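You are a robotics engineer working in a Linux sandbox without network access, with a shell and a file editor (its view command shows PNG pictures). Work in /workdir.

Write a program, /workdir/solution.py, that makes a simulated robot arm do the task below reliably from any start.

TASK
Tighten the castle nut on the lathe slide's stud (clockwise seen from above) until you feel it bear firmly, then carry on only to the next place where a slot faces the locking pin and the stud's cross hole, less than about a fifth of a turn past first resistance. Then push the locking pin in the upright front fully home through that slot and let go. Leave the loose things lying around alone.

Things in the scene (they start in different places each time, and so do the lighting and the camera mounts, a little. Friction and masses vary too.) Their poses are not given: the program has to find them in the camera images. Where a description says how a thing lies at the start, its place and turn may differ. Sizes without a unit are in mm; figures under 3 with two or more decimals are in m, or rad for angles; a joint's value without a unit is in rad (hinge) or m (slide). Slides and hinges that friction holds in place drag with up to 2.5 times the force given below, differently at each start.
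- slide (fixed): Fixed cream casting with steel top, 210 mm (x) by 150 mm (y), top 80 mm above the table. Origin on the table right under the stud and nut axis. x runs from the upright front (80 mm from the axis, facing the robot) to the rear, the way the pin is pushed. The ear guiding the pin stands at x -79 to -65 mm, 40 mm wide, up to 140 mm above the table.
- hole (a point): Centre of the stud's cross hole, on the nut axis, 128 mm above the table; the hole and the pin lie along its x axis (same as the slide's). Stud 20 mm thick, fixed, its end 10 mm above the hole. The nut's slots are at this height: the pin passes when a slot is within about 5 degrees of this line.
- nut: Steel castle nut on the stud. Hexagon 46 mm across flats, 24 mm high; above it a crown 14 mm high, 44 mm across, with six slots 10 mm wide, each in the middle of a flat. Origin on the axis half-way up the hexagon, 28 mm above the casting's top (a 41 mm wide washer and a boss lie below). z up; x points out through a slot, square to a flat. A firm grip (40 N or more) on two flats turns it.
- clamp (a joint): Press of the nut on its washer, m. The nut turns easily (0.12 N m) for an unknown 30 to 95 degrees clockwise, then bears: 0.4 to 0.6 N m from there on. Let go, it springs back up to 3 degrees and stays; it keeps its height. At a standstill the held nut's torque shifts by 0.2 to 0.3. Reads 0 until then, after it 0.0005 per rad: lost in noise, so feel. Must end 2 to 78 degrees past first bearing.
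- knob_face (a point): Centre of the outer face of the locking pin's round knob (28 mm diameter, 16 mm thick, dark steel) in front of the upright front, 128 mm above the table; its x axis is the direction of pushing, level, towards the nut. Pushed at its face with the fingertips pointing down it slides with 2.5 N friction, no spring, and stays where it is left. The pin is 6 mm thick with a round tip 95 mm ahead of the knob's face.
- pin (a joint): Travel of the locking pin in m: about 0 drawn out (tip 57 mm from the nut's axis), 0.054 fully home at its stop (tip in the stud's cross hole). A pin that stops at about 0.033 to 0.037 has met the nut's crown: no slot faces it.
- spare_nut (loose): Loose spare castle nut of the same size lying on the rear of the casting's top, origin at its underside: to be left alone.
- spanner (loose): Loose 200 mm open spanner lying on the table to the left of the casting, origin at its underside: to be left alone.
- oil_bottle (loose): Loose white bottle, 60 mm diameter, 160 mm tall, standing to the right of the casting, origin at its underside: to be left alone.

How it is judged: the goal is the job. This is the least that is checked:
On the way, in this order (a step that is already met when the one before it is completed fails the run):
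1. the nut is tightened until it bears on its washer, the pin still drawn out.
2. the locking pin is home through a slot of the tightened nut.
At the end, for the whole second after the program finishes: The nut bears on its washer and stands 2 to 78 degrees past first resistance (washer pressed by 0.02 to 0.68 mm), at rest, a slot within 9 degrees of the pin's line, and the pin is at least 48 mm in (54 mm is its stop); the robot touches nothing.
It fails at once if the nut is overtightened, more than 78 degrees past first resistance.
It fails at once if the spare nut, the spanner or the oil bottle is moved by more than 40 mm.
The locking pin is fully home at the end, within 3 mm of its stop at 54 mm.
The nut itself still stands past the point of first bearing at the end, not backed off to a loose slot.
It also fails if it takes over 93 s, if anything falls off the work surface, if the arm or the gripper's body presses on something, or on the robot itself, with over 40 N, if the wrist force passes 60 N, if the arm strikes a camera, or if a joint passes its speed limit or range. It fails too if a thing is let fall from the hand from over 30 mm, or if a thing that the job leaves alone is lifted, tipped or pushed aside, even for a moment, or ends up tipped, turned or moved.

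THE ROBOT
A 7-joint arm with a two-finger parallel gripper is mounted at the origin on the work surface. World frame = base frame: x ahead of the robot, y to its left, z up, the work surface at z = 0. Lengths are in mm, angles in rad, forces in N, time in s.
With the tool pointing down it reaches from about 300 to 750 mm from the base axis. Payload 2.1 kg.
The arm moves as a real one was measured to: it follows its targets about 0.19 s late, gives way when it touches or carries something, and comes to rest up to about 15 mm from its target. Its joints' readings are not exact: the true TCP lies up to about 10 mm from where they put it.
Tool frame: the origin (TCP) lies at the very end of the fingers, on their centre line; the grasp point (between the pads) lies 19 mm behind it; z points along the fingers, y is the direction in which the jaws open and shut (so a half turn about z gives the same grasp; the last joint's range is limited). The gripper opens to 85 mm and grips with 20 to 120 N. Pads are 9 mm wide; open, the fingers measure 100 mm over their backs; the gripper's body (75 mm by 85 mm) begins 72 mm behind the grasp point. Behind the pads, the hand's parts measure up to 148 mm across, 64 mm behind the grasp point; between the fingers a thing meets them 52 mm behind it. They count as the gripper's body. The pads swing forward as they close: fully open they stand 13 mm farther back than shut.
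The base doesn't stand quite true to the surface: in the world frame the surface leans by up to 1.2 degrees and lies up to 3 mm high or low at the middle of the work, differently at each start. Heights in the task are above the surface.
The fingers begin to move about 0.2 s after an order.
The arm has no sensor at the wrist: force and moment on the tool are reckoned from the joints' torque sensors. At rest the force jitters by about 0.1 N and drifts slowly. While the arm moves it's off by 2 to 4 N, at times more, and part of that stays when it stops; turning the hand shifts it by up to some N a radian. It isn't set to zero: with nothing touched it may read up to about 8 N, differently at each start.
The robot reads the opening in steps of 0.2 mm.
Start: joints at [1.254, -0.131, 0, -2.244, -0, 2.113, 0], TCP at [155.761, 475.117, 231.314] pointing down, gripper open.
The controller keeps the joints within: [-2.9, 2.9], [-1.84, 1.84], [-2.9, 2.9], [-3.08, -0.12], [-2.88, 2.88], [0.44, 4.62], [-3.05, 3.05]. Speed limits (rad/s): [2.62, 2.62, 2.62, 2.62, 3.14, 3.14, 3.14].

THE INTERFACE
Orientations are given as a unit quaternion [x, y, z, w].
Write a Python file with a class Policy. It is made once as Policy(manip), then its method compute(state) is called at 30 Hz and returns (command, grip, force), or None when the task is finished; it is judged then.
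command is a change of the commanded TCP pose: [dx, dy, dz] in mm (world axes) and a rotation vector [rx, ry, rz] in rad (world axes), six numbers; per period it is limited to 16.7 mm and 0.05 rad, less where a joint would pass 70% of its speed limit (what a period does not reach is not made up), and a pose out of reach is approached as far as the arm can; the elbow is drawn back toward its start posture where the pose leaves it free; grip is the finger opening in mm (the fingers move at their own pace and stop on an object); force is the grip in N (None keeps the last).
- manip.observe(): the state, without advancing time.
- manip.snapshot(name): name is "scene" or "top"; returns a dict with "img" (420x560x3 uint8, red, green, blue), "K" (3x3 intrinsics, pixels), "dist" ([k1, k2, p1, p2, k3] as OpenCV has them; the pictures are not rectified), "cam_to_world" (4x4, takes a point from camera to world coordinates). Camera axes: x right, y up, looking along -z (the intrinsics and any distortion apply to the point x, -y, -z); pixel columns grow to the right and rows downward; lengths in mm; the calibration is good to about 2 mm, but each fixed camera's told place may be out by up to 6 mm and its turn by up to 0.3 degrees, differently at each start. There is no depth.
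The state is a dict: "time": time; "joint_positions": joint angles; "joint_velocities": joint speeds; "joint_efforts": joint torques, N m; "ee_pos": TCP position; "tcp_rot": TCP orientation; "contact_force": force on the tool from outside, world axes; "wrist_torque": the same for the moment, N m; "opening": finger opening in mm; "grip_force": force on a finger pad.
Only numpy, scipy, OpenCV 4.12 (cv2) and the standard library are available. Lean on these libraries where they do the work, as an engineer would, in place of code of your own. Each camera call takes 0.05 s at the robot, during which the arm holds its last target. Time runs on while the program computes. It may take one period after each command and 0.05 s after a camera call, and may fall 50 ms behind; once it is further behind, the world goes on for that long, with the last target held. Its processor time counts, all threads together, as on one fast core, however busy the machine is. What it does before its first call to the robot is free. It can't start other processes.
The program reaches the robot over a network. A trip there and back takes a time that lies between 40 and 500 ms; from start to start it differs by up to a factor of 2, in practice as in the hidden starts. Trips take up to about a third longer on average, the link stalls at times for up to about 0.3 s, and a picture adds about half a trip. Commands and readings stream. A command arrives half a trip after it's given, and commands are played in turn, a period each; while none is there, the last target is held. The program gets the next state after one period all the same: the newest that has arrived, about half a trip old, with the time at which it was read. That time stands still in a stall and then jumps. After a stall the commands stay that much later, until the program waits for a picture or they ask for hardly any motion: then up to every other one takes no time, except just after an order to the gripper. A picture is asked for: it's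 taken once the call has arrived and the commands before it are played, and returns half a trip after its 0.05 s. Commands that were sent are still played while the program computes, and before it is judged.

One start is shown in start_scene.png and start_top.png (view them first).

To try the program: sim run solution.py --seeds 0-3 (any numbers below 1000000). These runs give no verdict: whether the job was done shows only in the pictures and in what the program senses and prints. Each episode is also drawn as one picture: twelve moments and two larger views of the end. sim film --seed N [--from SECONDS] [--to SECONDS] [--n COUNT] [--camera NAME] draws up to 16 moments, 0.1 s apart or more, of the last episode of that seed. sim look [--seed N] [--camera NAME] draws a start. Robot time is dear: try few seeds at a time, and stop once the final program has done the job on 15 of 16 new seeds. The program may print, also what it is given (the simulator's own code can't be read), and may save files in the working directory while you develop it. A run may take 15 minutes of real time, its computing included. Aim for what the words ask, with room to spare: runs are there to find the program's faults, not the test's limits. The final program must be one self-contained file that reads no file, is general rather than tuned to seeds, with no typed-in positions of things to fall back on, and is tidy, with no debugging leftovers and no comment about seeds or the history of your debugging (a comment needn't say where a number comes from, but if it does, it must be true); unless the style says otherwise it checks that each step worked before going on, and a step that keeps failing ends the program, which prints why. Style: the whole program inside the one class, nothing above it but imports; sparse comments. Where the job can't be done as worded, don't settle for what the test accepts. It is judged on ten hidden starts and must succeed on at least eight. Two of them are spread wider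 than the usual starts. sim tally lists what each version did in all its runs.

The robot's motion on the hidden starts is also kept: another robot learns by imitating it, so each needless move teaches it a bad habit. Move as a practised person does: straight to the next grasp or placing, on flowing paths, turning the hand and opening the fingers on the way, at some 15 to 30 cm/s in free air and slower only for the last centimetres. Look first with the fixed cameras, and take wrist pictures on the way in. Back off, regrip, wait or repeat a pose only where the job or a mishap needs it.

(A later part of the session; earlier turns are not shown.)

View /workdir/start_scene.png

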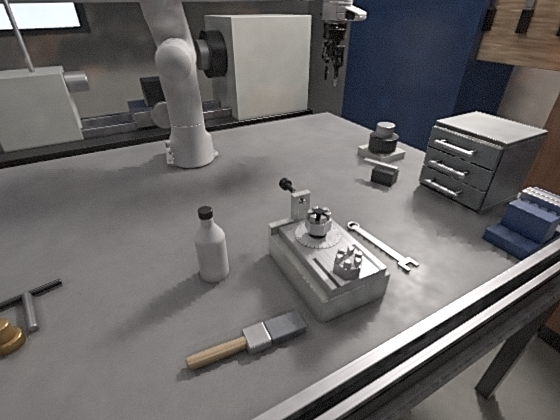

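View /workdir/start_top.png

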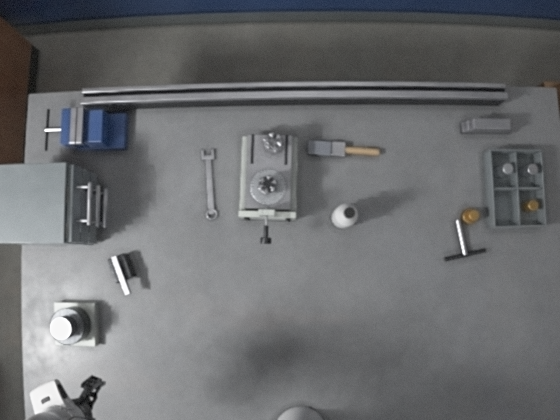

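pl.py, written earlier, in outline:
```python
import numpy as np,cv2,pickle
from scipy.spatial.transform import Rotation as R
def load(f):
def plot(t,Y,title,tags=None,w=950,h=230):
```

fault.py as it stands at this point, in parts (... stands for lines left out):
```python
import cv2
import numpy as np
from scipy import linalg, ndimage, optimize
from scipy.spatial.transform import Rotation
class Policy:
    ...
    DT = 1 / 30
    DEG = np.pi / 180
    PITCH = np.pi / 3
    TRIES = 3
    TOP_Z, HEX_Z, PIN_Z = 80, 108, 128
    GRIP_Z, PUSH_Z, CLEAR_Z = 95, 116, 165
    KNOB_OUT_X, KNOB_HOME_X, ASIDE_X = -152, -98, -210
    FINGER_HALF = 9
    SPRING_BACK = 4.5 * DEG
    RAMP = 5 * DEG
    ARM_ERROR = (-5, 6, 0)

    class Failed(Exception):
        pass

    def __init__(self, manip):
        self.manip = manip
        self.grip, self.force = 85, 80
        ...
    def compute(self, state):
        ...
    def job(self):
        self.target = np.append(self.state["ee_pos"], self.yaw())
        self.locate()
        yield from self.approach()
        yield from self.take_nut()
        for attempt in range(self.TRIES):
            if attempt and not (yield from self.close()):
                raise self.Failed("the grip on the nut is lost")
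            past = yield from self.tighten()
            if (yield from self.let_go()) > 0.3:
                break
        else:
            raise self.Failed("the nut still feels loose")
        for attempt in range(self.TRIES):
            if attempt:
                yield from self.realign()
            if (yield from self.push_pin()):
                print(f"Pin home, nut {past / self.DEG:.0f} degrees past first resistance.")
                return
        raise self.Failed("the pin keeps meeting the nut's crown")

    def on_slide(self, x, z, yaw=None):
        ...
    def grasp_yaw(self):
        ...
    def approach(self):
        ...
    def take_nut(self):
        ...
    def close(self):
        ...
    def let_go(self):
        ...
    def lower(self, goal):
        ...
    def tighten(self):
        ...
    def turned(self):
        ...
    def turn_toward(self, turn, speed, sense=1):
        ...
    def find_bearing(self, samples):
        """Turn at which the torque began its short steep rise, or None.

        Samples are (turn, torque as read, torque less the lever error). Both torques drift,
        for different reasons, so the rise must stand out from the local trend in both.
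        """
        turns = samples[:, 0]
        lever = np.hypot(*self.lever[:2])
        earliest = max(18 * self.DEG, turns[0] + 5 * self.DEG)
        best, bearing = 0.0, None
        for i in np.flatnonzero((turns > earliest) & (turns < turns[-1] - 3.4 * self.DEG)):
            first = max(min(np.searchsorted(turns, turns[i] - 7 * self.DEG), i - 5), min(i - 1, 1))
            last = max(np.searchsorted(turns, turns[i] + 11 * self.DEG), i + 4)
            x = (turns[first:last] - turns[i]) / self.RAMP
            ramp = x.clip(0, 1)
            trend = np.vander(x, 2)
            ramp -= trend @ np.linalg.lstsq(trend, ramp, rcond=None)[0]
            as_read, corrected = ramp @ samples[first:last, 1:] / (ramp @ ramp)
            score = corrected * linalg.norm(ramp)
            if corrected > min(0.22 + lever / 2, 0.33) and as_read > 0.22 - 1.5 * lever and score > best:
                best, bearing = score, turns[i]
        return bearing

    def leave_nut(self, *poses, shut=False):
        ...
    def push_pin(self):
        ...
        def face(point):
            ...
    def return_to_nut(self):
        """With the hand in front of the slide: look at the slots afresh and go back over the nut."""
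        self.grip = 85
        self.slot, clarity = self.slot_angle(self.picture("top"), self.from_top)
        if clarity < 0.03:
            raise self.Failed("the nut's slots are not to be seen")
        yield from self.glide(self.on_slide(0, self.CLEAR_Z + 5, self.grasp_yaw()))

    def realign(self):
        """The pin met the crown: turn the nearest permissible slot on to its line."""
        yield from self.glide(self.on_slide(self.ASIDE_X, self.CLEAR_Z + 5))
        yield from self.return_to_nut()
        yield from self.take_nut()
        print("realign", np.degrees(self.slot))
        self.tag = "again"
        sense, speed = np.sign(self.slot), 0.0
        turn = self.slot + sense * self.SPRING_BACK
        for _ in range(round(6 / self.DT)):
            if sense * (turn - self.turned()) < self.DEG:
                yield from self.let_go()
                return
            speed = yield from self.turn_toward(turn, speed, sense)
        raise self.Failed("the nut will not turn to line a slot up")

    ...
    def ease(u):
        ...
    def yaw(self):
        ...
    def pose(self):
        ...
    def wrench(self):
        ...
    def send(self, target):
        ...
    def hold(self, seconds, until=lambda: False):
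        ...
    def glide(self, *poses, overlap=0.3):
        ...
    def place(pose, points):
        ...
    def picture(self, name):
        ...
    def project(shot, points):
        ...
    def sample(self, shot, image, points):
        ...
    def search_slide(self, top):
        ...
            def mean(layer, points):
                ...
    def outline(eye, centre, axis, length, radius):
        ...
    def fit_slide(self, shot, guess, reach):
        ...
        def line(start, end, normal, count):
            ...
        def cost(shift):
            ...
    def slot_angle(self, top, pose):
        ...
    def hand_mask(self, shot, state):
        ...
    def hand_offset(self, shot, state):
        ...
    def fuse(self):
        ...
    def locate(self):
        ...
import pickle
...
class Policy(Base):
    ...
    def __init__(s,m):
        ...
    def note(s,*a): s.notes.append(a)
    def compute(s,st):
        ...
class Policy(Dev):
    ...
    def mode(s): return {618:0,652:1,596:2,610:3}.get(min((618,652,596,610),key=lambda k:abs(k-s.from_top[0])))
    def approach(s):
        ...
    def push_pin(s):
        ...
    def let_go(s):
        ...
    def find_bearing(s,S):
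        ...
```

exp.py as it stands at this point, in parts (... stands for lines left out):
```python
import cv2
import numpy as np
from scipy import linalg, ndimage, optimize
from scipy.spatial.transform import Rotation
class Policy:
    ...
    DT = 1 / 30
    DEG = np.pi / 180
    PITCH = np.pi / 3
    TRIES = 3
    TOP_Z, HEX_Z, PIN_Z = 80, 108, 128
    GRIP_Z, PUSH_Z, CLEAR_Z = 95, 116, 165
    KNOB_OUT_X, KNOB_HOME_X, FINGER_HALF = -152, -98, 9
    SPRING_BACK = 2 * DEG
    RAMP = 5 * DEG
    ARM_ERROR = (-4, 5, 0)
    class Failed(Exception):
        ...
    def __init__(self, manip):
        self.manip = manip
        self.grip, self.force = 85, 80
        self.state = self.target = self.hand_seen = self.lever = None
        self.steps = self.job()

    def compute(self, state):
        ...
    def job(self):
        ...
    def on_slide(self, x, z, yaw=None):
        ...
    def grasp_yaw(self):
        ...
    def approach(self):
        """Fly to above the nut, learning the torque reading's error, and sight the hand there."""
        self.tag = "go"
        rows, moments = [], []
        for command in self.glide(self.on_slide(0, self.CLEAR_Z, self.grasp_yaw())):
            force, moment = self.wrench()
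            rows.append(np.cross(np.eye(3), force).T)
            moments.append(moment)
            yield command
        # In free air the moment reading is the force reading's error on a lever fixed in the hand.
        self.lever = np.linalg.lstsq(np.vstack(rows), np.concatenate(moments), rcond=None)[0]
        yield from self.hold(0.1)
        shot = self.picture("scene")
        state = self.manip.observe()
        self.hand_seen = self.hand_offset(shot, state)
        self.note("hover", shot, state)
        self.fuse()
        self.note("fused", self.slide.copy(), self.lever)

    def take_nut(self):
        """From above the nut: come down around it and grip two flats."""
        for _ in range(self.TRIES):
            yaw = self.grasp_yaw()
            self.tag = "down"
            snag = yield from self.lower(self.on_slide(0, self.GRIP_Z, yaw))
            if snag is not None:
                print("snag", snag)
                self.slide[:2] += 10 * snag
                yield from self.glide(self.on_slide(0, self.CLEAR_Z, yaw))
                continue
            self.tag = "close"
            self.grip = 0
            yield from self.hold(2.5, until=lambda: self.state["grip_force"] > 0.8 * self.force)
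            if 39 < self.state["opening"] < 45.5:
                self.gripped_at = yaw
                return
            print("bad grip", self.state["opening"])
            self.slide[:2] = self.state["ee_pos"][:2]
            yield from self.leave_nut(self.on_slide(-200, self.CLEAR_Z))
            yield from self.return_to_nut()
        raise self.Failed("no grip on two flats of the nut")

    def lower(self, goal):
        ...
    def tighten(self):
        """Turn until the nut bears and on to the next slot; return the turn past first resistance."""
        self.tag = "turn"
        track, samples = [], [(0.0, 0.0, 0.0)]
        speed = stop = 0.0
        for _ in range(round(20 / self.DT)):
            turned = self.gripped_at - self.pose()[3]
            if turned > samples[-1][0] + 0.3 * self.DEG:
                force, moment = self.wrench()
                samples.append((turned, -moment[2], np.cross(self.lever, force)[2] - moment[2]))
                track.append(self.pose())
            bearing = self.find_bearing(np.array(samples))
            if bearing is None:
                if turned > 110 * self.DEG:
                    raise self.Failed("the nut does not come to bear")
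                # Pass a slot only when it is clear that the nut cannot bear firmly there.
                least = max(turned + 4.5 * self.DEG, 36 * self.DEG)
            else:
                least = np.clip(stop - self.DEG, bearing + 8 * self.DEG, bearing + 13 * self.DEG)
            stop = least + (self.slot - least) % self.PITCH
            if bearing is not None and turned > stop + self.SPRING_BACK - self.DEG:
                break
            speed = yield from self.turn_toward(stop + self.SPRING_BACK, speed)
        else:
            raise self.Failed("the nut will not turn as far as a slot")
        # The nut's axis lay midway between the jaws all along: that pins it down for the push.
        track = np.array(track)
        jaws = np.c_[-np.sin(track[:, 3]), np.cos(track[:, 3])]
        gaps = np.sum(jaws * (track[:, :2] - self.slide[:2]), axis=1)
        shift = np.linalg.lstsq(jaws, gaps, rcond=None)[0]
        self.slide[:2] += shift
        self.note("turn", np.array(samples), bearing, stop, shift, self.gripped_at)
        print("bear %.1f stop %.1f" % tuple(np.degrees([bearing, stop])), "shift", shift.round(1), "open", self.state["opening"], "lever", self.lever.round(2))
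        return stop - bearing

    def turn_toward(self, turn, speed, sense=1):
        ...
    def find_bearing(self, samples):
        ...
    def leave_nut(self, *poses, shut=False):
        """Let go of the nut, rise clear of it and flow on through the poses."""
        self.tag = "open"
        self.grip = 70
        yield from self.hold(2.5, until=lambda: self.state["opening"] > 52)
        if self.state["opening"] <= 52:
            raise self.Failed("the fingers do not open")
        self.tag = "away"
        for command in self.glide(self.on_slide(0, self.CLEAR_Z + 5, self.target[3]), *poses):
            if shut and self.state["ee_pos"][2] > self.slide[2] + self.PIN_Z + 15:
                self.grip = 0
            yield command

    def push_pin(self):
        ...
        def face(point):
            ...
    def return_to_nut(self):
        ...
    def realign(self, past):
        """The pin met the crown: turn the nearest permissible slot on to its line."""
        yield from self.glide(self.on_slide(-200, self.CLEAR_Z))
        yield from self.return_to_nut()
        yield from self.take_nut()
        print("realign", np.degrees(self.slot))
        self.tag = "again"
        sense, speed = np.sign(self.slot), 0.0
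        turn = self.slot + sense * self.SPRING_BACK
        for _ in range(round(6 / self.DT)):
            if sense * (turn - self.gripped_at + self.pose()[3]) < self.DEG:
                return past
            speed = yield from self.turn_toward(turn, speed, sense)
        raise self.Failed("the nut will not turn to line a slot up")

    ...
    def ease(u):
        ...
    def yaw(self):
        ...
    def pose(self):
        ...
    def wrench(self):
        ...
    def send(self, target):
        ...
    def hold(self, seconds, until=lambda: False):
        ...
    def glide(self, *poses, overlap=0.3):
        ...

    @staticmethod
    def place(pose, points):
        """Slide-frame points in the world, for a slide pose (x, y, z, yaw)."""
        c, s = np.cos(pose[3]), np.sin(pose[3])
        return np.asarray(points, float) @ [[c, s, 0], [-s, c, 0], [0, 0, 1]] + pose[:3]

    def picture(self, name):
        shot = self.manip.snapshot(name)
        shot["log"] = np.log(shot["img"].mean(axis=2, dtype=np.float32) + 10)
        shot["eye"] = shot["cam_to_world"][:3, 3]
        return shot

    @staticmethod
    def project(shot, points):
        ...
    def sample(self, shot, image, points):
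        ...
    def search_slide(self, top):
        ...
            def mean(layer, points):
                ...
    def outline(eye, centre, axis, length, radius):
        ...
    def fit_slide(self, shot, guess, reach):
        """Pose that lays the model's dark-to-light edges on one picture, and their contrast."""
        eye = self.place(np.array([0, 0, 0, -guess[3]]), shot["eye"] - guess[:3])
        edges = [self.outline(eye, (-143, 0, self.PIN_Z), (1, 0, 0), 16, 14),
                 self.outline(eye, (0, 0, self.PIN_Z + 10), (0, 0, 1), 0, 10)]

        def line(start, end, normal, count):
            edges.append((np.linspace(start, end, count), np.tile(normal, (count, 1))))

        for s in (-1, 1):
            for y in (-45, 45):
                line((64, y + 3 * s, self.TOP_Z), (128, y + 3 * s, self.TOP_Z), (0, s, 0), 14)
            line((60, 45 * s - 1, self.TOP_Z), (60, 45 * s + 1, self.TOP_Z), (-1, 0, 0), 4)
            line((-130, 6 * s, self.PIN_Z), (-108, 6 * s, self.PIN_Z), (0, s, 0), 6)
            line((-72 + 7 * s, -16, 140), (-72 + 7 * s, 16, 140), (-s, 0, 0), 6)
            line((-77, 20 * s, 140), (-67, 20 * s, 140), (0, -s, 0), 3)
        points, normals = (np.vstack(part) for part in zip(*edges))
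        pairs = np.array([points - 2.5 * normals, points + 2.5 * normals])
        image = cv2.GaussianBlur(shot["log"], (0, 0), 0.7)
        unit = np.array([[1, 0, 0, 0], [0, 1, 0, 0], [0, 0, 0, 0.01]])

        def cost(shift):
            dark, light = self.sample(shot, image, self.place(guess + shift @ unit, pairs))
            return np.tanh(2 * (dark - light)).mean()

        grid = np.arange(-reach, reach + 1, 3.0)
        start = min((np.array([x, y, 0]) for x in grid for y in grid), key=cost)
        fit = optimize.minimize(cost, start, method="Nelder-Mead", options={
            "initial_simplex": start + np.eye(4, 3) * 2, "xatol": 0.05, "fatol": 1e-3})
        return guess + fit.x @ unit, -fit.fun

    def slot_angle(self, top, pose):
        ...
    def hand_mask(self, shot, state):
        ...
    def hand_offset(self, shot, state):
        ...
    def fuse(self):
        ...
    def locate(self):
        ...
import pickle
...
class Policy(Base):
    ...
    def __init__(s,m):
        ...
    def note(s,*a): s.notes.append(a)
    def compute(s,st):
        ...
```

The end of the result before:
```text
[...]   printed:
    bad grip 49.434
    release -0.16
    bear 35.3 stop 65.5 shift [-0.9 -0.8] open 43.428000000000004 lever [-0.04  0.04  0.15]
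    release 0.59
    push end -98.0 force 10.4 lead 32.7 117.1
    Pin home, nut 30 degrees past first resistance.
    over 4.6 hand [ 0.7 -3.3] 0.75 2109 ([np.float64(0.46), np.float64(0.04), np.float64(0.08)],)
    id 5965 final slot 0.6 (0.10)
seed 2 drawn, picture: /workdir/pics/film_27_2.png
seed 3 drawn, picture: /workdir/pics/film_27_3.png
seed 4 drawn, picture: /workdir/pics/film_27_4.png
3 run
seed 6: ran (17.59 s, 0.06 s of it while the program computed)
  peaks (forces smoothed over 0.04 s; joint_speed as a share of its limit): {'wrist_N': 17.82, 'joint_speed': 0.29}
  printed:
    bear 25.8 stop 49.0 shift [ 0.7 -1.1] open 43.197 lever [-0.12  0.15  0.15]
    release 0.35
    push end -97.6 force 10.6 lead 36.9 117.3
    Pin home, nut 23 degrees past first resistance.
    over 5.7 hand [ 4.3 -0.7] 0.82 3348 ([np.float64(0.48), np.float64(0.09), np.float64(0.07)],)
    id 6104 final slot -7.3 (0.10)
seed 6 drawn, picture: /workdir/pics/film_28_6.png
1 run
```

```bash
cd /workdir; cat > t14.py <<'E'
from pl import *
import glob
np.set_printoptions(precision=2,suppress=True,linewidth=200)
for f in sorted(glob.glob('old/e*.pkl')+glob.glob('logs/[rf]*.pkl')):
    A,N=load(f);k=np.where(A['tag']=='turn')[0]
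    if not len(k):continue
    i=k[-1]+np.argmax(A['opening'][k[-1]:]>52);j=k[-1]+np.argmax(A['grip_force'][k[-1]:]<64)-1
    M=A['wrist_torque'][:,2];print(f,'order %.2f last %.2f'%(M[k[-1]]-M[i],M[j]-M[i]),M[i-7:i+3]-M[i],i-j)
E
python3 t14.py
```

```text
logs/f5965.pkl order 0.59 last 0.59 [0.61 0.6  0.6  0.59 0.59 0.16 0.01 0.   0.01 0.  ] 3
logs/f6104.pkl order 0.36 last 0.28 [ 0.31  0.34  0.32  0.29  0.3   0.28  0.07  0.   -0.03 -0.01] 2
logs/f6184.pkl order 0.56 last 0.55 [ 0.56  0.56  0.54  0.55  0.56  0.55 -0.    0.    0.02  0.03] 2
logs/f6529.pkl order 0.66 last 0.58 [ 0.66  0.65  0.66  0.66  0.65  0.58 -0.04  0.   -0.01 -0.  ] 2
logs/r5244.pkl order 0.61 last 0.61 [ 0.61  0.61  0.62  0.6   0.61  0.41 -0.01  0.   -0.01 -0.02] 3
logs/r5639.pkl order 0.56 last 0.56 [ 0.6   0.6   0.6   0.6   0.61  0.56  0.25  0.   -0.02 -0.01] 2
logs/r5965.pkl order 0.56 last 0.58 [ 0.57  0.55  0.56  0.58  0.58  0.57 -0.02  0.   -0.01 -0.01] 3
logs/r6046.pkl order 0.64 last 0.64 [0.65 0.64 0.65 0.64 0.64 0.6  0.05 0.   0.   0.04] 3
logs/r6104.pkl order 0.41 last 0.50 [ 0.47  0.49  0.49  0.5   0.45 -0.1  -0.09  0.    0.03  0.06] 4
logs/r6184.pkl order 0.61 last 0.64 [ 0.64  0.64  0.63  0.65  0.64  0.64  0.    0.   -0.02 -0.01] 2
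logs/r6529.pkl order 0.60 last 0.60 [ 0.61  0.61  0.6   0.6   0.6   0.41 -0.01  0.    0.01 -0.01] 3
logs/r7060.pkl order 0.77 last 0.62 [ 0.68  0.67  0.68  0.69  0.66  0.62 -0.04  0.   -0.05 -0.02] 2
old/e614.pkl order 0.65 last 0.58 [0.58 0.58 0.58 0.59 0.58 0.41 0.02 0.   0.01 0.02] 3
old/e630.pkl order 0.56 last 0.62 [0.63 0.61 0.62 0.62 0.62 0.56 0.03 0.   0.   0.  ] 3
```

```bash
cd /workdir; python3 - <<'E'
def rep(s,a,b):
    assert s.count(a)==1,a
    return s.replace(a,b)
s=open('ctl.txt').read()
s=rep(s,"self.let_go()) > 0.3:","self.let_go()) > 0.36:")
s=rep(s,'''        yield from self.hold(2.5, until=lambda: self.state["opening"] > 52)
''','''        for command in self.hold(2.5, until=lambda: self.state["opening"] > 52):
            if self.state["grip_force"] > 0.8 * self.force:
                held = self.state["wrist_torque"][2]
            yield command
''')
s=rep(s,'''        sense, speed = np.sign(self.slot), 0.0
        turn = self.slot + sense * self.SPRING_BACK
''','''        # Turned back, the nut comes easily and the hand runs on a little.
        turn = self.slot + (self.SPRING_BACK if self.slot > 0 else 2.5 * self.DEG)
        sense, speed = np.sign(turn), 0.0
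''')
s=rep(s,"+= 10 * snag","+= 14 * snag")
open('ctl.txt','w').write(s)
E
cat ctl.txt vis.txt dev.txt > exp.py; sim run exp.py --seeds 10-15 | grep -v drawn; cat ctl.txt vis.txt dev.txt fault.txt > fault.py; sim run fault.py --seeds 3; sim run fault.py --seeds 6
```

```text
seed 10: ran (17.92 s, 0.06 s of it while the program computed)
  peaks (forces smoothed over 0.04 s; joint_speed as a share of its limit): {'wrist_N': 15.4, 'joint_speed': 0.35}
  printed:
    bear 37.6 stop 62.5 shift [ 0.3 -2.4] open 43.197 lever [-0.12  0.14 -0.09]
    release 0.52
    push end -97.6 force 11.1 lead 35.8 116.9
    Pin home, nut 25 degrees past first resistance.
    over 4.8 hand [ 4.3 -1.7] 0.72 3163 ([np.float64(0.42), np.float64(0.1), np.float64(0.12)],)
    id 7054 final slot -2.7 (0.09)
seed 11: ran (19.91 s, 0.07 s of it while the program computed)
  peaks (forces smoothed over 0.04 s; joint_speed as a share of its limit): {'wrist_N': 14.93, 'joint_speed': 0.37}
  printed:
    bear 89.1 stop 126.5 shift [ 0.1 -0.5] open 43.428000000000004 lever [ 0.05 -0.02 -0.02]
    release 0.63
    push end -98.7 force 10.2 lead 29.8 118.1
    Pin home, nut 37 degrees past first resistance.
    over 4.6 hand [ 0.3 -1.3] 0.71 2267 ([np.float64(0.42), np.float64(0.11), np.float64(0.08)],)
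    id 5737 final slot 0.2 (0.11)
seed 12: ran (18.12 s, 0.07 s of it while the program computed)
  peaks (forces smoothed over 0.04 s; joint_speed as a share of its limit): {'wrist_N': 17.59, 'joint_speed': 0.29}
  printed:
    bear 44.1 stop 92.4 shift [-0.5 -2.5] open 43.659000000000006 lever [ 0.06 -0.17 -0.23]
    release 0.81
    push end -98.5 force 10.6 lead 39.4 118.5
    Pin home, nut 48 degrees past first resistance.
    over 4.6 hand [0.7 1. ] 0.75 1104 ([np.float64(0.51), np.float64(0.13), np.float64(0.12)],)
    id 6485 final slot -1.1 (0.10)
seed 13: ran (18.41 s, 0.07 s of it while the program computed)
  peaks (forces smoothed over 0.04 s; joint_speed as a share of its limit): {'wrist_N': 17.11, 'joint_speed': 0.33}
  printed:
    bear 47.7 stop 88.7 shift [-1.8 -1.8] open 43.428000000000004 lever [-0.16  0.01  0.01]
    release 0.71
    push end -97.6 force 10.2 lead 39.6 117.0
    Pin home, nut 41 degrees past first resistance.
    over 4.9 hand [-1.3 -2.3] 0.54 473 ([np.float64(0.38), np.float64(0.17), np.float64(0.13)],)
    id 6935 final slot 0.4 (0.09)
seed 14: ran (17.52 s, 0.06 s of it while the program computed)
  peaks (forces smoothed over 0.04 s; joint_speed as a share of its limit): {'wrist_N': 16.8, 'joint_speed': 0.27}
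  printed:
    bear 31.9 stop 56.5 shift [ 0.4 -3.6] open 43.659000000000006 lever [-0.04 -0.09 -0.04]
    release 0.70
    push end -98.4 force 10.0 lead 32.2 117.8
    Pin home, nut 25 degrees past first resistance.
    over 4.8 hand [ 1.  -2.7] 0.63 1352 ([np.float64(0.51), np.float64(0.09), np.float64(0.15)],)
    id 5782 final slot 1.4 (0.14)
seed 15: ran (19.17 s, 0.06 s of it while the program computed)
  peaks (forces smoothed over 0.04 s; joint_speed as a share of its limit): {'wrist_N': 17.23, 'joint_speed': 0.34}
  printed:
    bear 47.0 stop 80.5 shift [-2.6 -2.1] open 43.428000000000004 lever [ 0.14 -0.08 -0.11]
    release 0.63
    push end -97.9 force 11.0 lead 37.6 118.2
    Pin home, nut 33 degrees past first resistance.
    over 4.8 hand [ 1.3 -1. ] 0.65 2330 ([np.float64(0.48), np.float64(0.11), np.float64(0.11)],)
    id 6827 final slot -1.1 (0.11)
6 run
seed 3: ran (27.7 s, 0.06 s of it while the program computed)
  peaks (forces smoothed over 0.04 s; joint_speed as a share of its limit): {'wrist_N': 14.85, 'joint_speed': 0.34}
  printed:
    bear 54.2 stop 75.5 shift [-1.5  0.3] open 43.197 lever [0.04 0.   0.07]
    release 0.58
    push end -115.4 force 11.2 lead 37.6 118.3
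    realign -10.196091798890409
    release -0.09
    push end -98.7 force 10.2 lead 31.4 115.5
    Pin home, nut 21 degrees past first resistance.
    over 16.2 hand [-0.3  0.3] 0.79 1071 ([np.float64(0.47), np.float64(0.09), np.float64(0.11)],)
    id 6529 final slot -0.1 (0.11)
seed 3 drawn, picture: /workdir/pics/film_35_3.png
1 run
seed 6: ran (22.69 s, 0.06 s of it while the program computed)
  peaks (forces smoothed over 0.04 s; joint_speed as a share of its limit): {'wrist_N': 17.92, 'joint_speed': 0.41}
  printed:
    bear 25.8 stop 49.0 shift [ 0.7 -1.1] open 43.197 lever [-0.12  0.15  0.15]
    release 0.28
    bear 67.4 stop 109.0 shift [-0.2 -0.3] open 43.428000000000004 lever [-0.12  0.15  0.15]
    release 0.64
    push end -97.4 force 10.2 lead 36.7 117.2
    Pin home, nut 42 degrees past first resistance.
    over 4.8 hand [ 4.3 -0.7] 0.82 3348 ([np.float64(0.48), np.float64(0.09), np.float64(0.07)],)
    id 6104 final slot -1.1 (0.10)
seed 6 drawn, picture: /workdir/pics/film_36_6.png
1 run
```

```bash
cd /workdir; python3 - <<'E'
import re
def rep(s,a,b):
    assert s.count(a)==1,a
    return s.replace(a,b)
s=open('ctl.txt').read()+open('vis.txt').read()
s=''.join(l for l in s.splitlines(True) if not re.match(r'\s*(self\.tag =|self\.note\(|print\("(snag|bad grip|bear|release|push end|realign))',l))
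s=rep(s,"""        shift = np.linalg.lstsq(jaws, gaps, rcond=None)[0]
        self.slide[:2] += shift
""","""        self.slide[:2] += np.linalg.lstsq(jaws, gaps, rcond=0.05)[0]
""")
s=rep(s,"""        shot = self.picture("scene")
        state = self.manip.observe()
        self.hand_seen = self.hand_offset(shot, state)
""","""        shot = self.picture("scene")
        self.hand_seen = self.hand_offset(shot, self.manip.observe())
""")
s=rep(s,"""    SPRING_BACK = 4.5 * DEG
    RAMP = 5 * DEG
    ARM_ERROR = (-5, 6, 0)
""","""    SPRING_BACK = 4.3 * DEG  # how much farther the hand must turn than the nut stays
    RAMP = 5 * DEG  # turn over which the torque rises when the nut bears
    ARM_ERROR = (-5, 6, 0)  # usual offset of the true TCP from the reported one
""")
s=rep(s,"""        self.state = self.target = self.hand_seen = self.lever = None
""","""        self.state = self.target = self.lever = self.gripped_at = None
        self.top = self.scene = self.from_top = self.from_scene = self.hand_seen = None
        self.slide = self.slot = None
""")
s=rep(s,"    def picture(self, name):\n        shot = self.manip.snapshot(name)\n","    def picture(self, name):\n        shot = dict(self.manip.snapshot(name))\n")
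s=rep(s,"""    def realign(self):
        \"\"\"The pin met the crown: turn the nearest permissible slot on to its line.""","""    def realign(self):
        \"\"\"The pin met the crown: turn the nearest slot on to its line.""")
s=rep(s,"            if corrected > min(0.22 + lever / 2, 0.33) and as_read > 0.22 - 1.5 * lever and score > best:","            rises = corrected > min(0.22 + lever / 2, 0.33) and as_read > 0.22 - 1.5 * lever\n            if rises and score > best:")
s=rep(s,"        edges = [self.outline(","        # Knob and stud, then the grooves in the top, the pin's sleeve and the ear's top face.\n        edges = [self.outline(")
open('solution.py','w').write(s)
E
cat solution.py; awk 'length>110' solution.py
```

```text
import cv2
import numpy as np
from scipy import linalg, ndimage, optimize
from scipy.spatial.transform import Rotation


class Policy:
    """Tighten the castle nut to the first slot past bearing, then push the locking pin home.

    Slide and hand poses are (x, y, z, yaw), the fingers pointing down; a "turn" is clockwise.
    """

    DT = 1 / 30
    DEG = np.pi / 180
    PITCH = np.pi / 3
    TRIES = 3
    TOP_Z, HEX_Z, PIN_Z = 80, 108, 128
    GRIP_Z, PUSH_Z, CLEAR_Z = 95, 116, 165
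    KNOB_OUT_X, KNOB_HOME_X, ASIDE_X = -152, -98, -210
    FINGER_HALF = 9
    SPRING_BACK = 4.3 * DEG  # how much farther the hand must turn than the nut stays
    RAMP = 5 * DEG  # turn over which the torque rises when the nut bears
    ARM_ERROR = (-5, 6, 0)  # usual offset of the true TCP from the reported one

    class Failed(Exception):
        pass

    def __init__(self, manip):
        self.manip = manip
        self.grip, self.force = 85, 80
        self.state = self.target = self.lever = self.gripped_at = None
        self.top = self.scene = self.from_top = self.from_scene = self.hand_seen = None
        self.slide = self.slot = None
        self.steps = self.job()

    def compute(self, state):
        self.state = state
        try:
            return next(self.steps, None)
        except self.Failed as reason:
            print("Stopped:", reason)
            return None

    # ---------------------------------------------------------------- the job

    def job(self):
        self.target = np.append(self.state["ee_pos"], self.yaw())
        self.locate()
        yield from self.approach()
        yield from self.take_nut()
        for attempt in range(self.TRIES):
            if attempt and not (yield from self.close()):
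                raise self.Failed("the grip on the nut is lost")
            past = yield from self.tighten()
            if (yield from self.let_go()) > 0.36:
                break
        else:
            raise self.Failed("the nut still feels loose")
        for attempt in range(self.TRIES):
            if attempt:
                yield from self.realign()
            if (yield from self.push_pin()):
                print(f"Pin home, nut {past / self.DEG:.0f} degrees past first resistance.")
                return
        raise self.Failed("the pin keeps meeting the nut's crown")

    def on_slide(self, x, z, yaw=None):
        return np.append(self.place(self.slide, (x, 0, z)), self.slide[3] if yaw is None else yaw)

    def grasp_yaw(self):
        """Yaw for flats that keep the open fingers off the pin and leave the wrist room to turn."""
        off_pin = self.slot + np.pi / 2 + self.PITCH * np.arange(-3, 4)
        wrist = np.arctan2(self.slide[1], self.slide[0]) - self.slide[3] - off_pin
        cost = abs(wrist + 0.8) + 10 * (wrist > -0.05) + 10 * (abs(np.cos(off_pin)) < 0.45)
        return self.slide[3] + off_pin[cost.argmin()]

    def approach(self):
        """Fly to above the nut, learning the torque reading's error, and sight the hand there."""
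        rows, moments = [], []
        for command in self.glide(self.on_slide(0, self.CLEAR_Z, self.grasp_yaw())):
            force, moment = self.wrench()
            rows.append(np.cross(np.eye(3), force).T)
            moments.append(moment)
            yield command
        # In free air the moment reading is the force reading's error on a lever fixed in the hand.
        self.lever = np.linalg.lstsq(np.vstack(rows), np.concatenate(moments), rcond=None)[0]
        yield from self.hold(0.1)
        shot = self.picture("scene")
        self.hand_seen = self.hand_offset(shot, self.manip.observe())
        self.fuse()

    def take_nut(self):
        """From above the nut: come down around it and grip two flats."""
        for _ in range(self.TRIES):
            yaw = self.grasp_yaw()
            snag = yield from self.lower(self.on_slide(0, self.GRIP_Z, yaw))
            if snag is not None:
                self.slide[:2] += 14 * snag
                yield from self.glide(self.on_slide(0, self.CLEAR_Z, yaw))
                continue
            if (yield from self.close()):
                self.gripped_at = yaw
                return
            self.slide[:2] = self.state["ee_pos"][:2]
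            yield from self.let_go()
            yield from self.leave_nut(self.on_slide(self.ASIDE_X, self.CLEAR_Z + 5))
            yield from self.return_to_nut()
        raise self.Failed("no grip on two flats of the nut")

    def close(self):
        """Grip; True if the jaws lie on two flats (they read about 3 mm narrow under load)."""
        self.grip = 0
        yield from self.hold(2.5, until=lambda: self.state["grip_force"] > 0.8 * self.force)
        return 39 < self.state["opening"] < 45.5

    def let_go(self):
        """Open the fingers; return the clockwise torque that the nut was resisting."""
        self.grip = 70
        held = self.state["wrist_torque"][2]
        for command in self.hold(2.5, until=lambda: self.state["opening"] > 52):
            if self.state["grip_force"] > 0.8 * self.force:
                held = self.state["wrist_torque"][2]
            yield command
        if self.state["opening"] <= 52:
            raise self.Failed("the fingers do not open")
        return held - self.state["wrist_torque"][2]

    def lower(self, goal):
        """Descend to the goal; if a finger lands on something, return the side it is on."""
        start, rest = self.target, self.wrench()
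        # Coming down, the arm's friction leaves the hand a little short of its target.
        bias = np.append(5 * goal[:2] / np.hypot(*goal[:2]), (0, 0))
        for t in np.arange(self.DT, 3.0, self.DT):
            error = goal - self.pose()
            force, moment = self.wrench() - rest
            if force[2] < -9:
                side = -np.sign(moment[0] + 0.28 * force[1])
                return side * np.array([np.sin(goal[3]), -np.cos(goal[3])])
            if t > 0.8:
                bias[:2] += 1.5 * self.DT * error[:2]
            if t > 1.2 and abs(error[2]) < 8 and np.hypot(*error[:2]) < 3:
                break
            share = self.ease(t / np.array([0.6, 0.6, 1.2, 0.6]))
            yield self.send(start + (goal + bias - start) * share)
        return None

    def tighten(self):
        """Turn until the nut bears and on to the next slot; return the turn past first resistance."""
        track, samples = [], []
        speed = stop = 0.0
        for _ in range(round(20 / self.DT)):
            turned = self.turned()
            if not samples or turned > samples[-1][0] + 0.3 * self.DEG:
                force, moment = self.wrench()
                samples.append((turned, -moment[2], np.cross(self.lever, force)[2] - moment[2]))
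                track.append(self.pose())
            bearing = self.find_bearing(np.array(samples))
            if bearing is None:
                if turned > 110 * self.DEG:
                    raise self.Failed("the nut does not come to bear")
                # Pass a slot only when it is clear that the nut cannot bear firmly there.
                least = max(turned + 4.5 * self.DEG, 36 * self.DEG)
            else:
                least = np.clip(stop - self.DEG, bearing + 8 * self.DEG, bearing + 13 * self.DEG)
            stop = least + (self.slot - least) % self.PITCH
            if bearing is not None and turned > stop + self.SPRING_BACK - self.DEG:
                break
            speed = yield from self.turn_toward(stop + self.SPRING_BACK, speed)
        else:
            raise self.Failed("the nut will not turn as far as a slot")
        # The nut's axis lay midway between the jaws all along: that pins it down for the push.
        track = np.array(track)
        jaws = np.c_[-np.sin(track[:, 3]), np.cos(track[:, 3])]
        gaps = np.sum(jaws * (track[:, :2] - self.slide[:2]), axis=1)
        self.slide[:2] += np.linalg.lstsq(jaws, gaps, rcond=0.05)[0]
        return stop - bearing

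    def turned(self):
        return self.gripped_at - self.pose()[3]

    def turn_toward(self, turn, speed, sense=1):
        """One step of turning the held nut, yielding to its axis; returns the new speed."""
        error = self.pose() - self.target
        left = sense * (turn - self.gripped_at + self.target[3]) + 1.5 * self.DEG
        if sense * error[3] < 5 * self.DEG:
            left = max(left, 0.3 * self.DEG)
        speed = min(speed + 2.5 * self.DT, 25 * self.DEG, 10 * max(left, 0))
        yield self.send(self.target + self.DT * np.append(1.5 * error[:3], -sense * speed))
        return speed

    def find_bearing(self, samples):
        """Turn at which the torque began its short steep rise, or None.

        Samples are (turn, torque as read, torque less the lever error). Both torques drift,
        for different reasons, so the rise must stand out from the local trend in both.
        """
        turns = samples[:, 0]
        lever = np.hypot(*self.lever[:2])
        earliest = max(18 * self.DEG, turns[0] + 5 * self.DEG)
        best, bearing = 0.0, None
        for i in np.flatnonzero((turns > earliest) & (turns < turns[-1] - 3.4 * self.DEG)):
            first = max(min(np.searchsorted(turns, turns[i] - 7 * self.DEG), i - 5), min(i - 1, 1))
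            last = max(np.searchsorted(turns, turns[i] + 11 * self.DEG), i + 4)
            x = (turns[first:last] - turns[i]) / self.RAMP
            ramp = x.clip(0, 1)
            trend = np.vander(x, 2)
            ramp -= trend @ np.linalg.lstsq(trend, ramp, rcond=None)[0]
            as_read, corrected = ramp @ samples[first:last, 1:] / (ramp @ ramp)
            score = corrected * linalg.norm(ramp)
            rises = corrected > min(0.22 + lever / 2, 0.33) and as_read > 0.22 - 1.5 * lever
            if rises and score > best:
                best, bearing = score, turns[i]
        return bearing

    def leave_nut(self, *poses, shut=False):
        """Rise clear of the nut and flow on through the poses, shutting the fingers if asked."""
        for command in self.glide(self.on_slide(0, self.CLEAR_Z + 5, self.target[3]), *poses):
            if shut and self.state["ee_pos"][2] > self.slide[2] + self.PIN_Z + 15:
                self.grip = 0
            yield command

    def push_pin(self):
        """Push the knob until the pin stops, and withdraw; True if it went home."""
        front = self.KNOB_OUT_X - self.FINGER_HALF - 14
        yield from self.leave_nut(self.on_slide(front, self.CLEAR_Z + 5),
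                                  self.on_slide(front, self.PUSH_Z), shut=True)
        axis = np.array([np.cos(self.slide[3]), np.sin(self.slide[3]), 0])

        def face(point):
            return (point[:3] - self.slide[:3]) @ axis + self.FINGER_HALF

        rest, speed, faces = self.state["contact_force"], 0.0, {}
        for _ in range(round(8 / self.DT)):
            now = self.state["time"]
            faces[now] = face(self.state["ee_pos"])
            still = faces[now] - np.interp(now - 0.25, list(faces), list(faces.values())) < 1.5
            push = (rest - self.state["contact_force"]) @ axis
            if still and push > 10:
                break
            lead = face(self.target) - faces[now]
            speed = min(speed + 300 * self.DT, 60 if face(self.target) < self.KNOB_HOME_X + 5 else 35)
            yield self.send(self.target + np.append(axis * speed * self.DT * (lead < 55), 0))
        short = self.KNOB_HOME_X - faces[now]
        back = faces[now] - self.FINGER_HALF - 20
        yield from self.glide(self.on_slide(back, self.PUSH_Z), self.on_slide(back - 15, self.CLEAR_Z))
        yield from self.hold(1.0, until=lambda: self.state["ee_pos"][2] > self.slide[2] + self.PIN_Z + 20)
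        if push <= 10 or not -10 < short < 30:
            raise self.Failed("the fingers did not push the pin up to a stop")
        return short < 10

    def return_to_nut(self):
        """With the hand in front of the slide: look at the slots afresh and go back over the nut."""
        self.grip = 85
        self.slot, clarity = self.slot_angle(self.picture("top"), self.from_top)
        if clarity < 0.03:
            raise self.Failed("the nut's slots are not to be seen")
        yield from self.glide(self.on_slide(0, self.CLEAR_Z + 5, self.grasp_yaw()))

    def realign(self):
        """The pin met the crown: turn the nearest slot on to its line."""
        yield from self.glide(self.on_slide(self.ASIDE_X, self.CLEAR_Z + 5))
        yield from self.return_to_nut()
        yield from self.take_nut()
        # Turned back, the nut comes easily and the hand runs on a little.
        turn = self.slot + (self.SPRING_BACK if self.slot > 0 else 2.5 * self.DEG)
        sense, speed = np.sign(turn), 0.0
        for _ in range(round(6 / self.DT)):
            if sense * (turn - self.turned()) < self.DEG:
                yield from self.let_go()
                return
            speed = yield from self.turn_toward(turn, speed, sense)
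        raise self.Failed("the nut will not turn to line a slot up")

    # ---------------------------------------------------------------- the arm

    @staticmethod
    def ease(u):
        u = np.clip(u, 0, 1)
        return u * u * (3 - 2 * u)

    def yaw(self):
        x, y, _ = Rotation.from_quat(self.state["tcp_rot"]).apply((1, 0, 0))
        return np.arctan2(y, x)

    def pose(self):
        return np.append(self.state["ee_pos"], np.unwrap([self.target[3], self.yaw()])[1])

    def wrench(self):
        """Force and moment in the tool frame."""
        readings = [self.state["contact_force"], self.state["wrist_torque"]]
        return Rotation.from_quat(self.state["tcp_rot"]).apply(readings, inverse=True)

    def send(self, target):
        change, self.target = target - self.target, target
        return np.insert(change, 3, (0, 0)), self.grip, self.force

    def hold(self, seconds, until=lambda: False):
        for _ in range(round(seconds / self.DT)):
            if until():
                return
            yield self.send(self.target)

    def glide(self, *poses, overlap=0.3):
        """Flow through the poses: each leg begins while the one before it slows down."""
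        start = self.target
        legs = np.diff([start, *poses], axis=0)
        times = np.maximum(0.4 + np.linalg.norm(legs[:, :3], axis=1) / 230, 0.3 + abs(legs[:, 3]) / 1.0)
        ends = np.cumsum(times) - overlap * np.arange(len(legs))
        for t in np.arange(self.DT, ends[-1] + self.DT, self.DT):
            yield self.send(start + self.ease(1 + (t - ends) / times) @ legs)

    # ---------------------------------------------------------------- vision

    @staticmethod
    def place(pose, points):
        """Slide-frame points in the world, for a slide pose (x, y, z, yaw)."""
        c, s = np.cos(pose[3]), np.sin(pose[3])
        return np.asarray(points, float) @ [[c, s, 0], [-s, c, 0], [0, 0, 1]] + pose[:3]

    def picture(self, name):
        shot = dict(self.manip.snapshot(name))
        shot["log"] = np.log(shot["img"].mean(axis=2, dtype=np.float32) + 10)
        shot["eye"] = shot["cam_to_world"][:3, 3]
        return shot

    @staticmethod
    def project(shot, points):
        """Pixel columns and rows of world points."""
        q = (points - shot["eye"]) @ shot["cam_to_world"][:3, :3]
        x, y = -q[..., 0] / q[..., 2], q[..., 1] / q[..., 2]
        k1, k2, p1, p2, k3 = shot["dist"]
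        r = x * x + y * y
        f = 1 + r * (k1 + r * (k2 + r * k3))
        x, y = (x * f + 2 * p1 * x * y + p2 * (r + 2 * x * x),
                y * f + 2 * p2 * x * y + p1 * (r + 2 * y * y))
        K = shot["K"]
        return np.array([K[0, 0] * x + K[0, 2], K[1, 1] * y + K[1, 2]])

    def sample(self, shot, image, points):
        return ndimage.map_coordinates(image, self.project(shot, points)[::-1], order=1, mode="nearest")

    def search_slide(self, top):
        """A few likely poses: where the grooves, the stud and the knob all look dark from above."""
        dark = cv2.morphologyEx(cv2.GaussianBlur(top["log"], (0, 0), 0.8), cv2.MORPH_BLACKHAT,
                                np.ones((13, 13), np.uint8)).clip(0, 0.5)
        step, margin = 3, 55
        X, Y = np.meshgrid(np.arange(150, 1000, step), np.arange(-620, 620, step), indexing="ij")
        low, high = (self.sample(top, dark, np.dstack([X, Y, np.full(X.shape, z)]))
                     for z in (self.TOP_Z, self.PIN_Z))
        low, high = cv2.GaussianBlur(low, (0, 0), 0.7), cv2.GaussianBlur(high, (0, 0), 1.0)
        n, m = X.shape
        yaws, scores = np.radians(np.arange(-60, 61, 3)), []
        for yaw in yaws:
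            def mean(layer, points):
                cells = np.rint(self.place(np.array([0, 0, 0, yaw]), points) / step).astype(int)
                return sum(layer[margin + i:n - margin + i, margin + j:m - margin + j]
                           for i, j, _ in cells) / len(cells)
            along = (66, 78, 92, 108, 126)
            grooves = (mean(low, [(x, y, 0) for x in along for y in (-45, 45)])
                       - mean(low, [(x, y, 0) for x in along[:3] for y in (-56, 56)]))
            stud = (mean(high, [(5, 0, 0), (-5, 0, 0), (0, 5, 0), (0, -5, 0)])
                    - mean(high, [(36, 0, 0), (-36, 0, 0), (0, 36, 0), (0, -36, 0)]))
            knob = (mean(high, [(-143, 8, 0), (-143, -8, 0), (-128, 0, 0), (-114, 0, 0)])
                    - mean(high, [(-120, 16, 0), (-120, -16, 0), (-73, 10, 0), (-73, -10, 0)]))
            scores.append(grooves.clip(0) * stud.clip(0) * knob.clip(0))
        scores = np.array(scores)
        best = scores.max(axis=0)
        peaks = np.argwhere(best == ndimage.maximum_filter(best, 13))
        return [np.array([X[i + margin, 0], Y[0, j + margin], 0, yaws[scores[:, i, j].argmax()]])
                for i, j in peaks[np.argsort(-best[tuple(peaks.T)])[:3]]]

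    @staticmethod
    def outline(eye, centre, axis, length, radius):
        """Points on a cylinder's outline as seen from the eye, and their outward normals."""
        across = linalg.null_space([np.subtract(centre, eye)]).T
        a = np.linspace(0.05, 2 * np.pi + 0.05, 24, endpoint=False)
        normals = np.c_[np.cos(a), np.sin(a)] @ across
        axial = np.outer(normals @ axis, axis)
        radial = normals - axial
        radial /= np.linalg.norm(radial, axis=1, keepdims=True) + 1e-9
        return centre + np.sign(axial) * length / 2 + radial * radius, normals

    def fit_slide(self, shot, guess, reach):
        """Pose that lays the model's dark-to-light edges on one picture, and their contrast."""
        eye = self.place(np.array([0, 0, 0, -guess[3]]), shot["eye"] - guess[:3])
        # Knob and stud, then the grooves in the top, the pin's sleeve and the ear's top face.
        edges = [self.outline(eye, (-143, 0, self.PIN_Z), (1, 0, 0), 16, 14),
                 self.outline(eye, (0, 0, self.PIN_Z + 10), (0, 0, 1), 0, 10)]

        def line(start, end, normal, count):
            edges.append((np.linspace(start, end, count), np.tile(normal, (count, 1))))

        for s in (-1, 1):
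            for y in (-45, 45):
                line((64, y + 3 * s, self.TOP_Z), (128, y + 3 * s, self.TOP_Z), (0, s, 0), 14)
            line((60, 45 * s - 1, self.TOP_Z), (60, 45 * s + 1, self.TOP_Z), (-1, 0, 0), 4)
            line((-130, 6 * s, self.PIN_Z), (-108, 6 * s, self.PIN_Z), (0, s, 0), 6)
            line((-72 + 7 * s, -16, 140), (-72 + 7 * s, 16, 140), (-s, 0, 0), 6)
            line((-77, 20 * s, 140), (-67, 20 * s, 140), (0, -s, 0), 3)
        points, normals = (np.vstack(part) for part in zip(*edges))
        pairs = np.array([points - 2.5 * normals, points + 2.5 * normals])
        image = cv2.GaussianBlur(shot["log"], (0, 0), 0.7)
        unit = np.array([[1, 0, 0, 0], [0, 1, 0, 0], [0, 0, 0, 0.01]])

        def cost(shift):
            dark, light = self.sample(shot, image, self.place(guess + shift @ unit, pairs))
            return np.tanh(2 * (dark - light)).mean()

        grid = np.arange(-reach, reach + 1, 3.0)
        start = min((np.array([x, y, 0]) for x in grid for y in grid), key=cost)
        fit = optimize.minimize(cost, start, method="Nelder-Mead", options={
            "initial_simplex": start + np.eye(4, 3) * 2, "xatol": 0.05, "fatol": 1e-3})
        return guess + fit.x @ unit, -fit.fun

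    def slot_angle(self, top, pose):
        """Turn of the nut's slots from the pin's line (within 30 degrees), and its clarity."""
        r, a = np.meshgrid(np.arange(13, 21), np.radians(np.arange(0, 360, 5)))
        ring = np.dstack([r * np.cos(a), r * np.sin(a), np.full(r.shape, self.PIN_Z + 4)])
        wave = -np.mean(self.sample(top, top["log"], self.place(pose, ring)) * np.exp(6j * a))
        return np.angle(wave) / 6, abs(wave)

    def hand_mask(self, shot, state):
        """Silhouette of the open hand's black parts, where the joints put it."""
        # Plates in the tool frame: half thickness in x, then corners as (y, height over the TCP).
        plates = [(11, [(0, 162), (35, 162), (35, 121), (16, 95), (0, 95)]),
                  (7.5, [(44, 34), (53, 34), (53, 77), (44, 77)]),
                  (12, [(57, 76), (73, 78), (67, 134), (58, 132)]),
                  (7, [(30, 120), (62, 120), (62, 130), (30, 130)]),
                  (16, [(46, 75), (54, 82), (16, 123), (8, 116)])]
        parts = [[(x, side * y, -h) for y, h in corners for x in (-half, half)]
                 for half, corners in plates for side in (-1, 1)]
        parts.append([(36 * np.cos(a), 36 * np.sin(a), -h) for a in np.arange(0, 6.3, 0.3) for h in (144, 210)])
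        rotation = Rotation.from_quat(state["tcp_rot"])
        mask = np.zeros(shot["log"].shape, np.uint8)
        for part in parts:
            pixels = self.project(shot, state["ee_pos"] + rotation.apply(part)).T
            cv2.fillConvexPoly(mask, cv2.convexHull(np.rint(pixels * 16).astype(np.int32)), 1, shift=4)
        return mask.astype(np.float32)

    def hand_offset(self, shot, state):
        """How far from where the joints put it the hand appears in a scene picture, or None."""
        empty, tcp, reach = self.scene["log"], state["ee_pos"], 16
        darker = (empty - shot["log"] - 0.3).clip(-0.15, 0.15) / 0.15
        darker[empty < np.log(70)] = 0
        darker[:max(int(self.project(shot, tcp + (0, 0, 155))[1]), 0)] = 0
        mask = self.hand_mask(shot, state)
        x, y, w, h = cv2.boundingRect(mask.astype(np.uint8))
        window = np.pad(darker, reach)[y:y + h + 2 * reach, x:x + w + 2 * reach]
        score = cv2.matchTemplate(window, mask[y:y + h, x:x + w], cv2.TM_CCORR)
        score = cv2.resize(score, None, fx=3, fy=3, interpolation=cv2.INTER_CUBIC)
        _, peak, _, at = cv2.minMaxLoc(score)
        pixels = (np.array(at) - 1) / 3 - reach
        if peak < max(80, 0.35 * np.sum(mask * (darker != 0))) or abs(pixels).max() > reach - 1:
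            return None
        middle = tcp + [(0, 0, 80)]
        return np.linalg.pinv(self.project(shot, middle + np.eye(3)) - self.project(shot, middle)) @ pixels

    def fuse(self):
        """Set the slide's place, in the arm's own coordinates, from all sightings so far.

        Unknowns: the slide's true place, the scene camera's error and the arm's error.
        """
        slide, camera, arm = np.eye(9).reshape(3, 3, 9)
        rows = [slide[2:] / 3, camera / 3.8, arm / 4]
        values = [np.zeros(4), np.divide(self.ARM_ERROR, 4)]
        sightings = [(self.top, self.from_top[:3], slide, self.from_top[:3], 4.5)]
        if self.from_scene is not None:
            sightings.append((self.scene, self.from_scene[:3], slide + camera, self.from_scene[:3], 1.0))
        if self.hand_seen is not None:
            sightings.append((self.scene, self.from_top[:3] + (0, 0, 120), arm + camera, self.hand_seen, 1.5))
        for shot, point, unknown, value, sigma in sightings:
            across = linalg.null_space([point + (0, 0, self.HEX_Z) - shot["eye"]]).T / sigma
            rows.append(across @ unknown)
            values.append(across @ value)
        best = np.linalg.lstsq(np.vstack(rows), np.concatenate(values), rcond=None)[0]
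        self.slide = np.append((slide - arm) @ best, self.from_top[3])

    def locate(self):
        """Find the slide and the nut's turn on it with both cameras."""
        for _ in range(self.TRIES):
            self.top, self.scene = self.picture("top"), self.picture("scene")
            fits = [self.fit_slide(self.top, guess, 6) for guess in self.search_slide(self.top)]
            self.from_top, contrast = max(fits, key=lambda fit: fit[1])
            self.slot, clarity = self.slot_angle(self.top, self.from_top)
            if contrast > 0.25 and clarity > 0.03:
                break
        else:
            raise self.Failed("the slide and its nut are not to be seen in the top picture")
        pose, contrast = self.fit_slide(self.scene, self.from_top, 33)
        self.from_scene = pose if contrast > 0.2 else None
        self.fuse()
        parts.append([(36 * np.cos(a), 36 * np.sin(a), -h) for a in np.arange(0, 6.3, 0.3) for h in (144, 210)])
```

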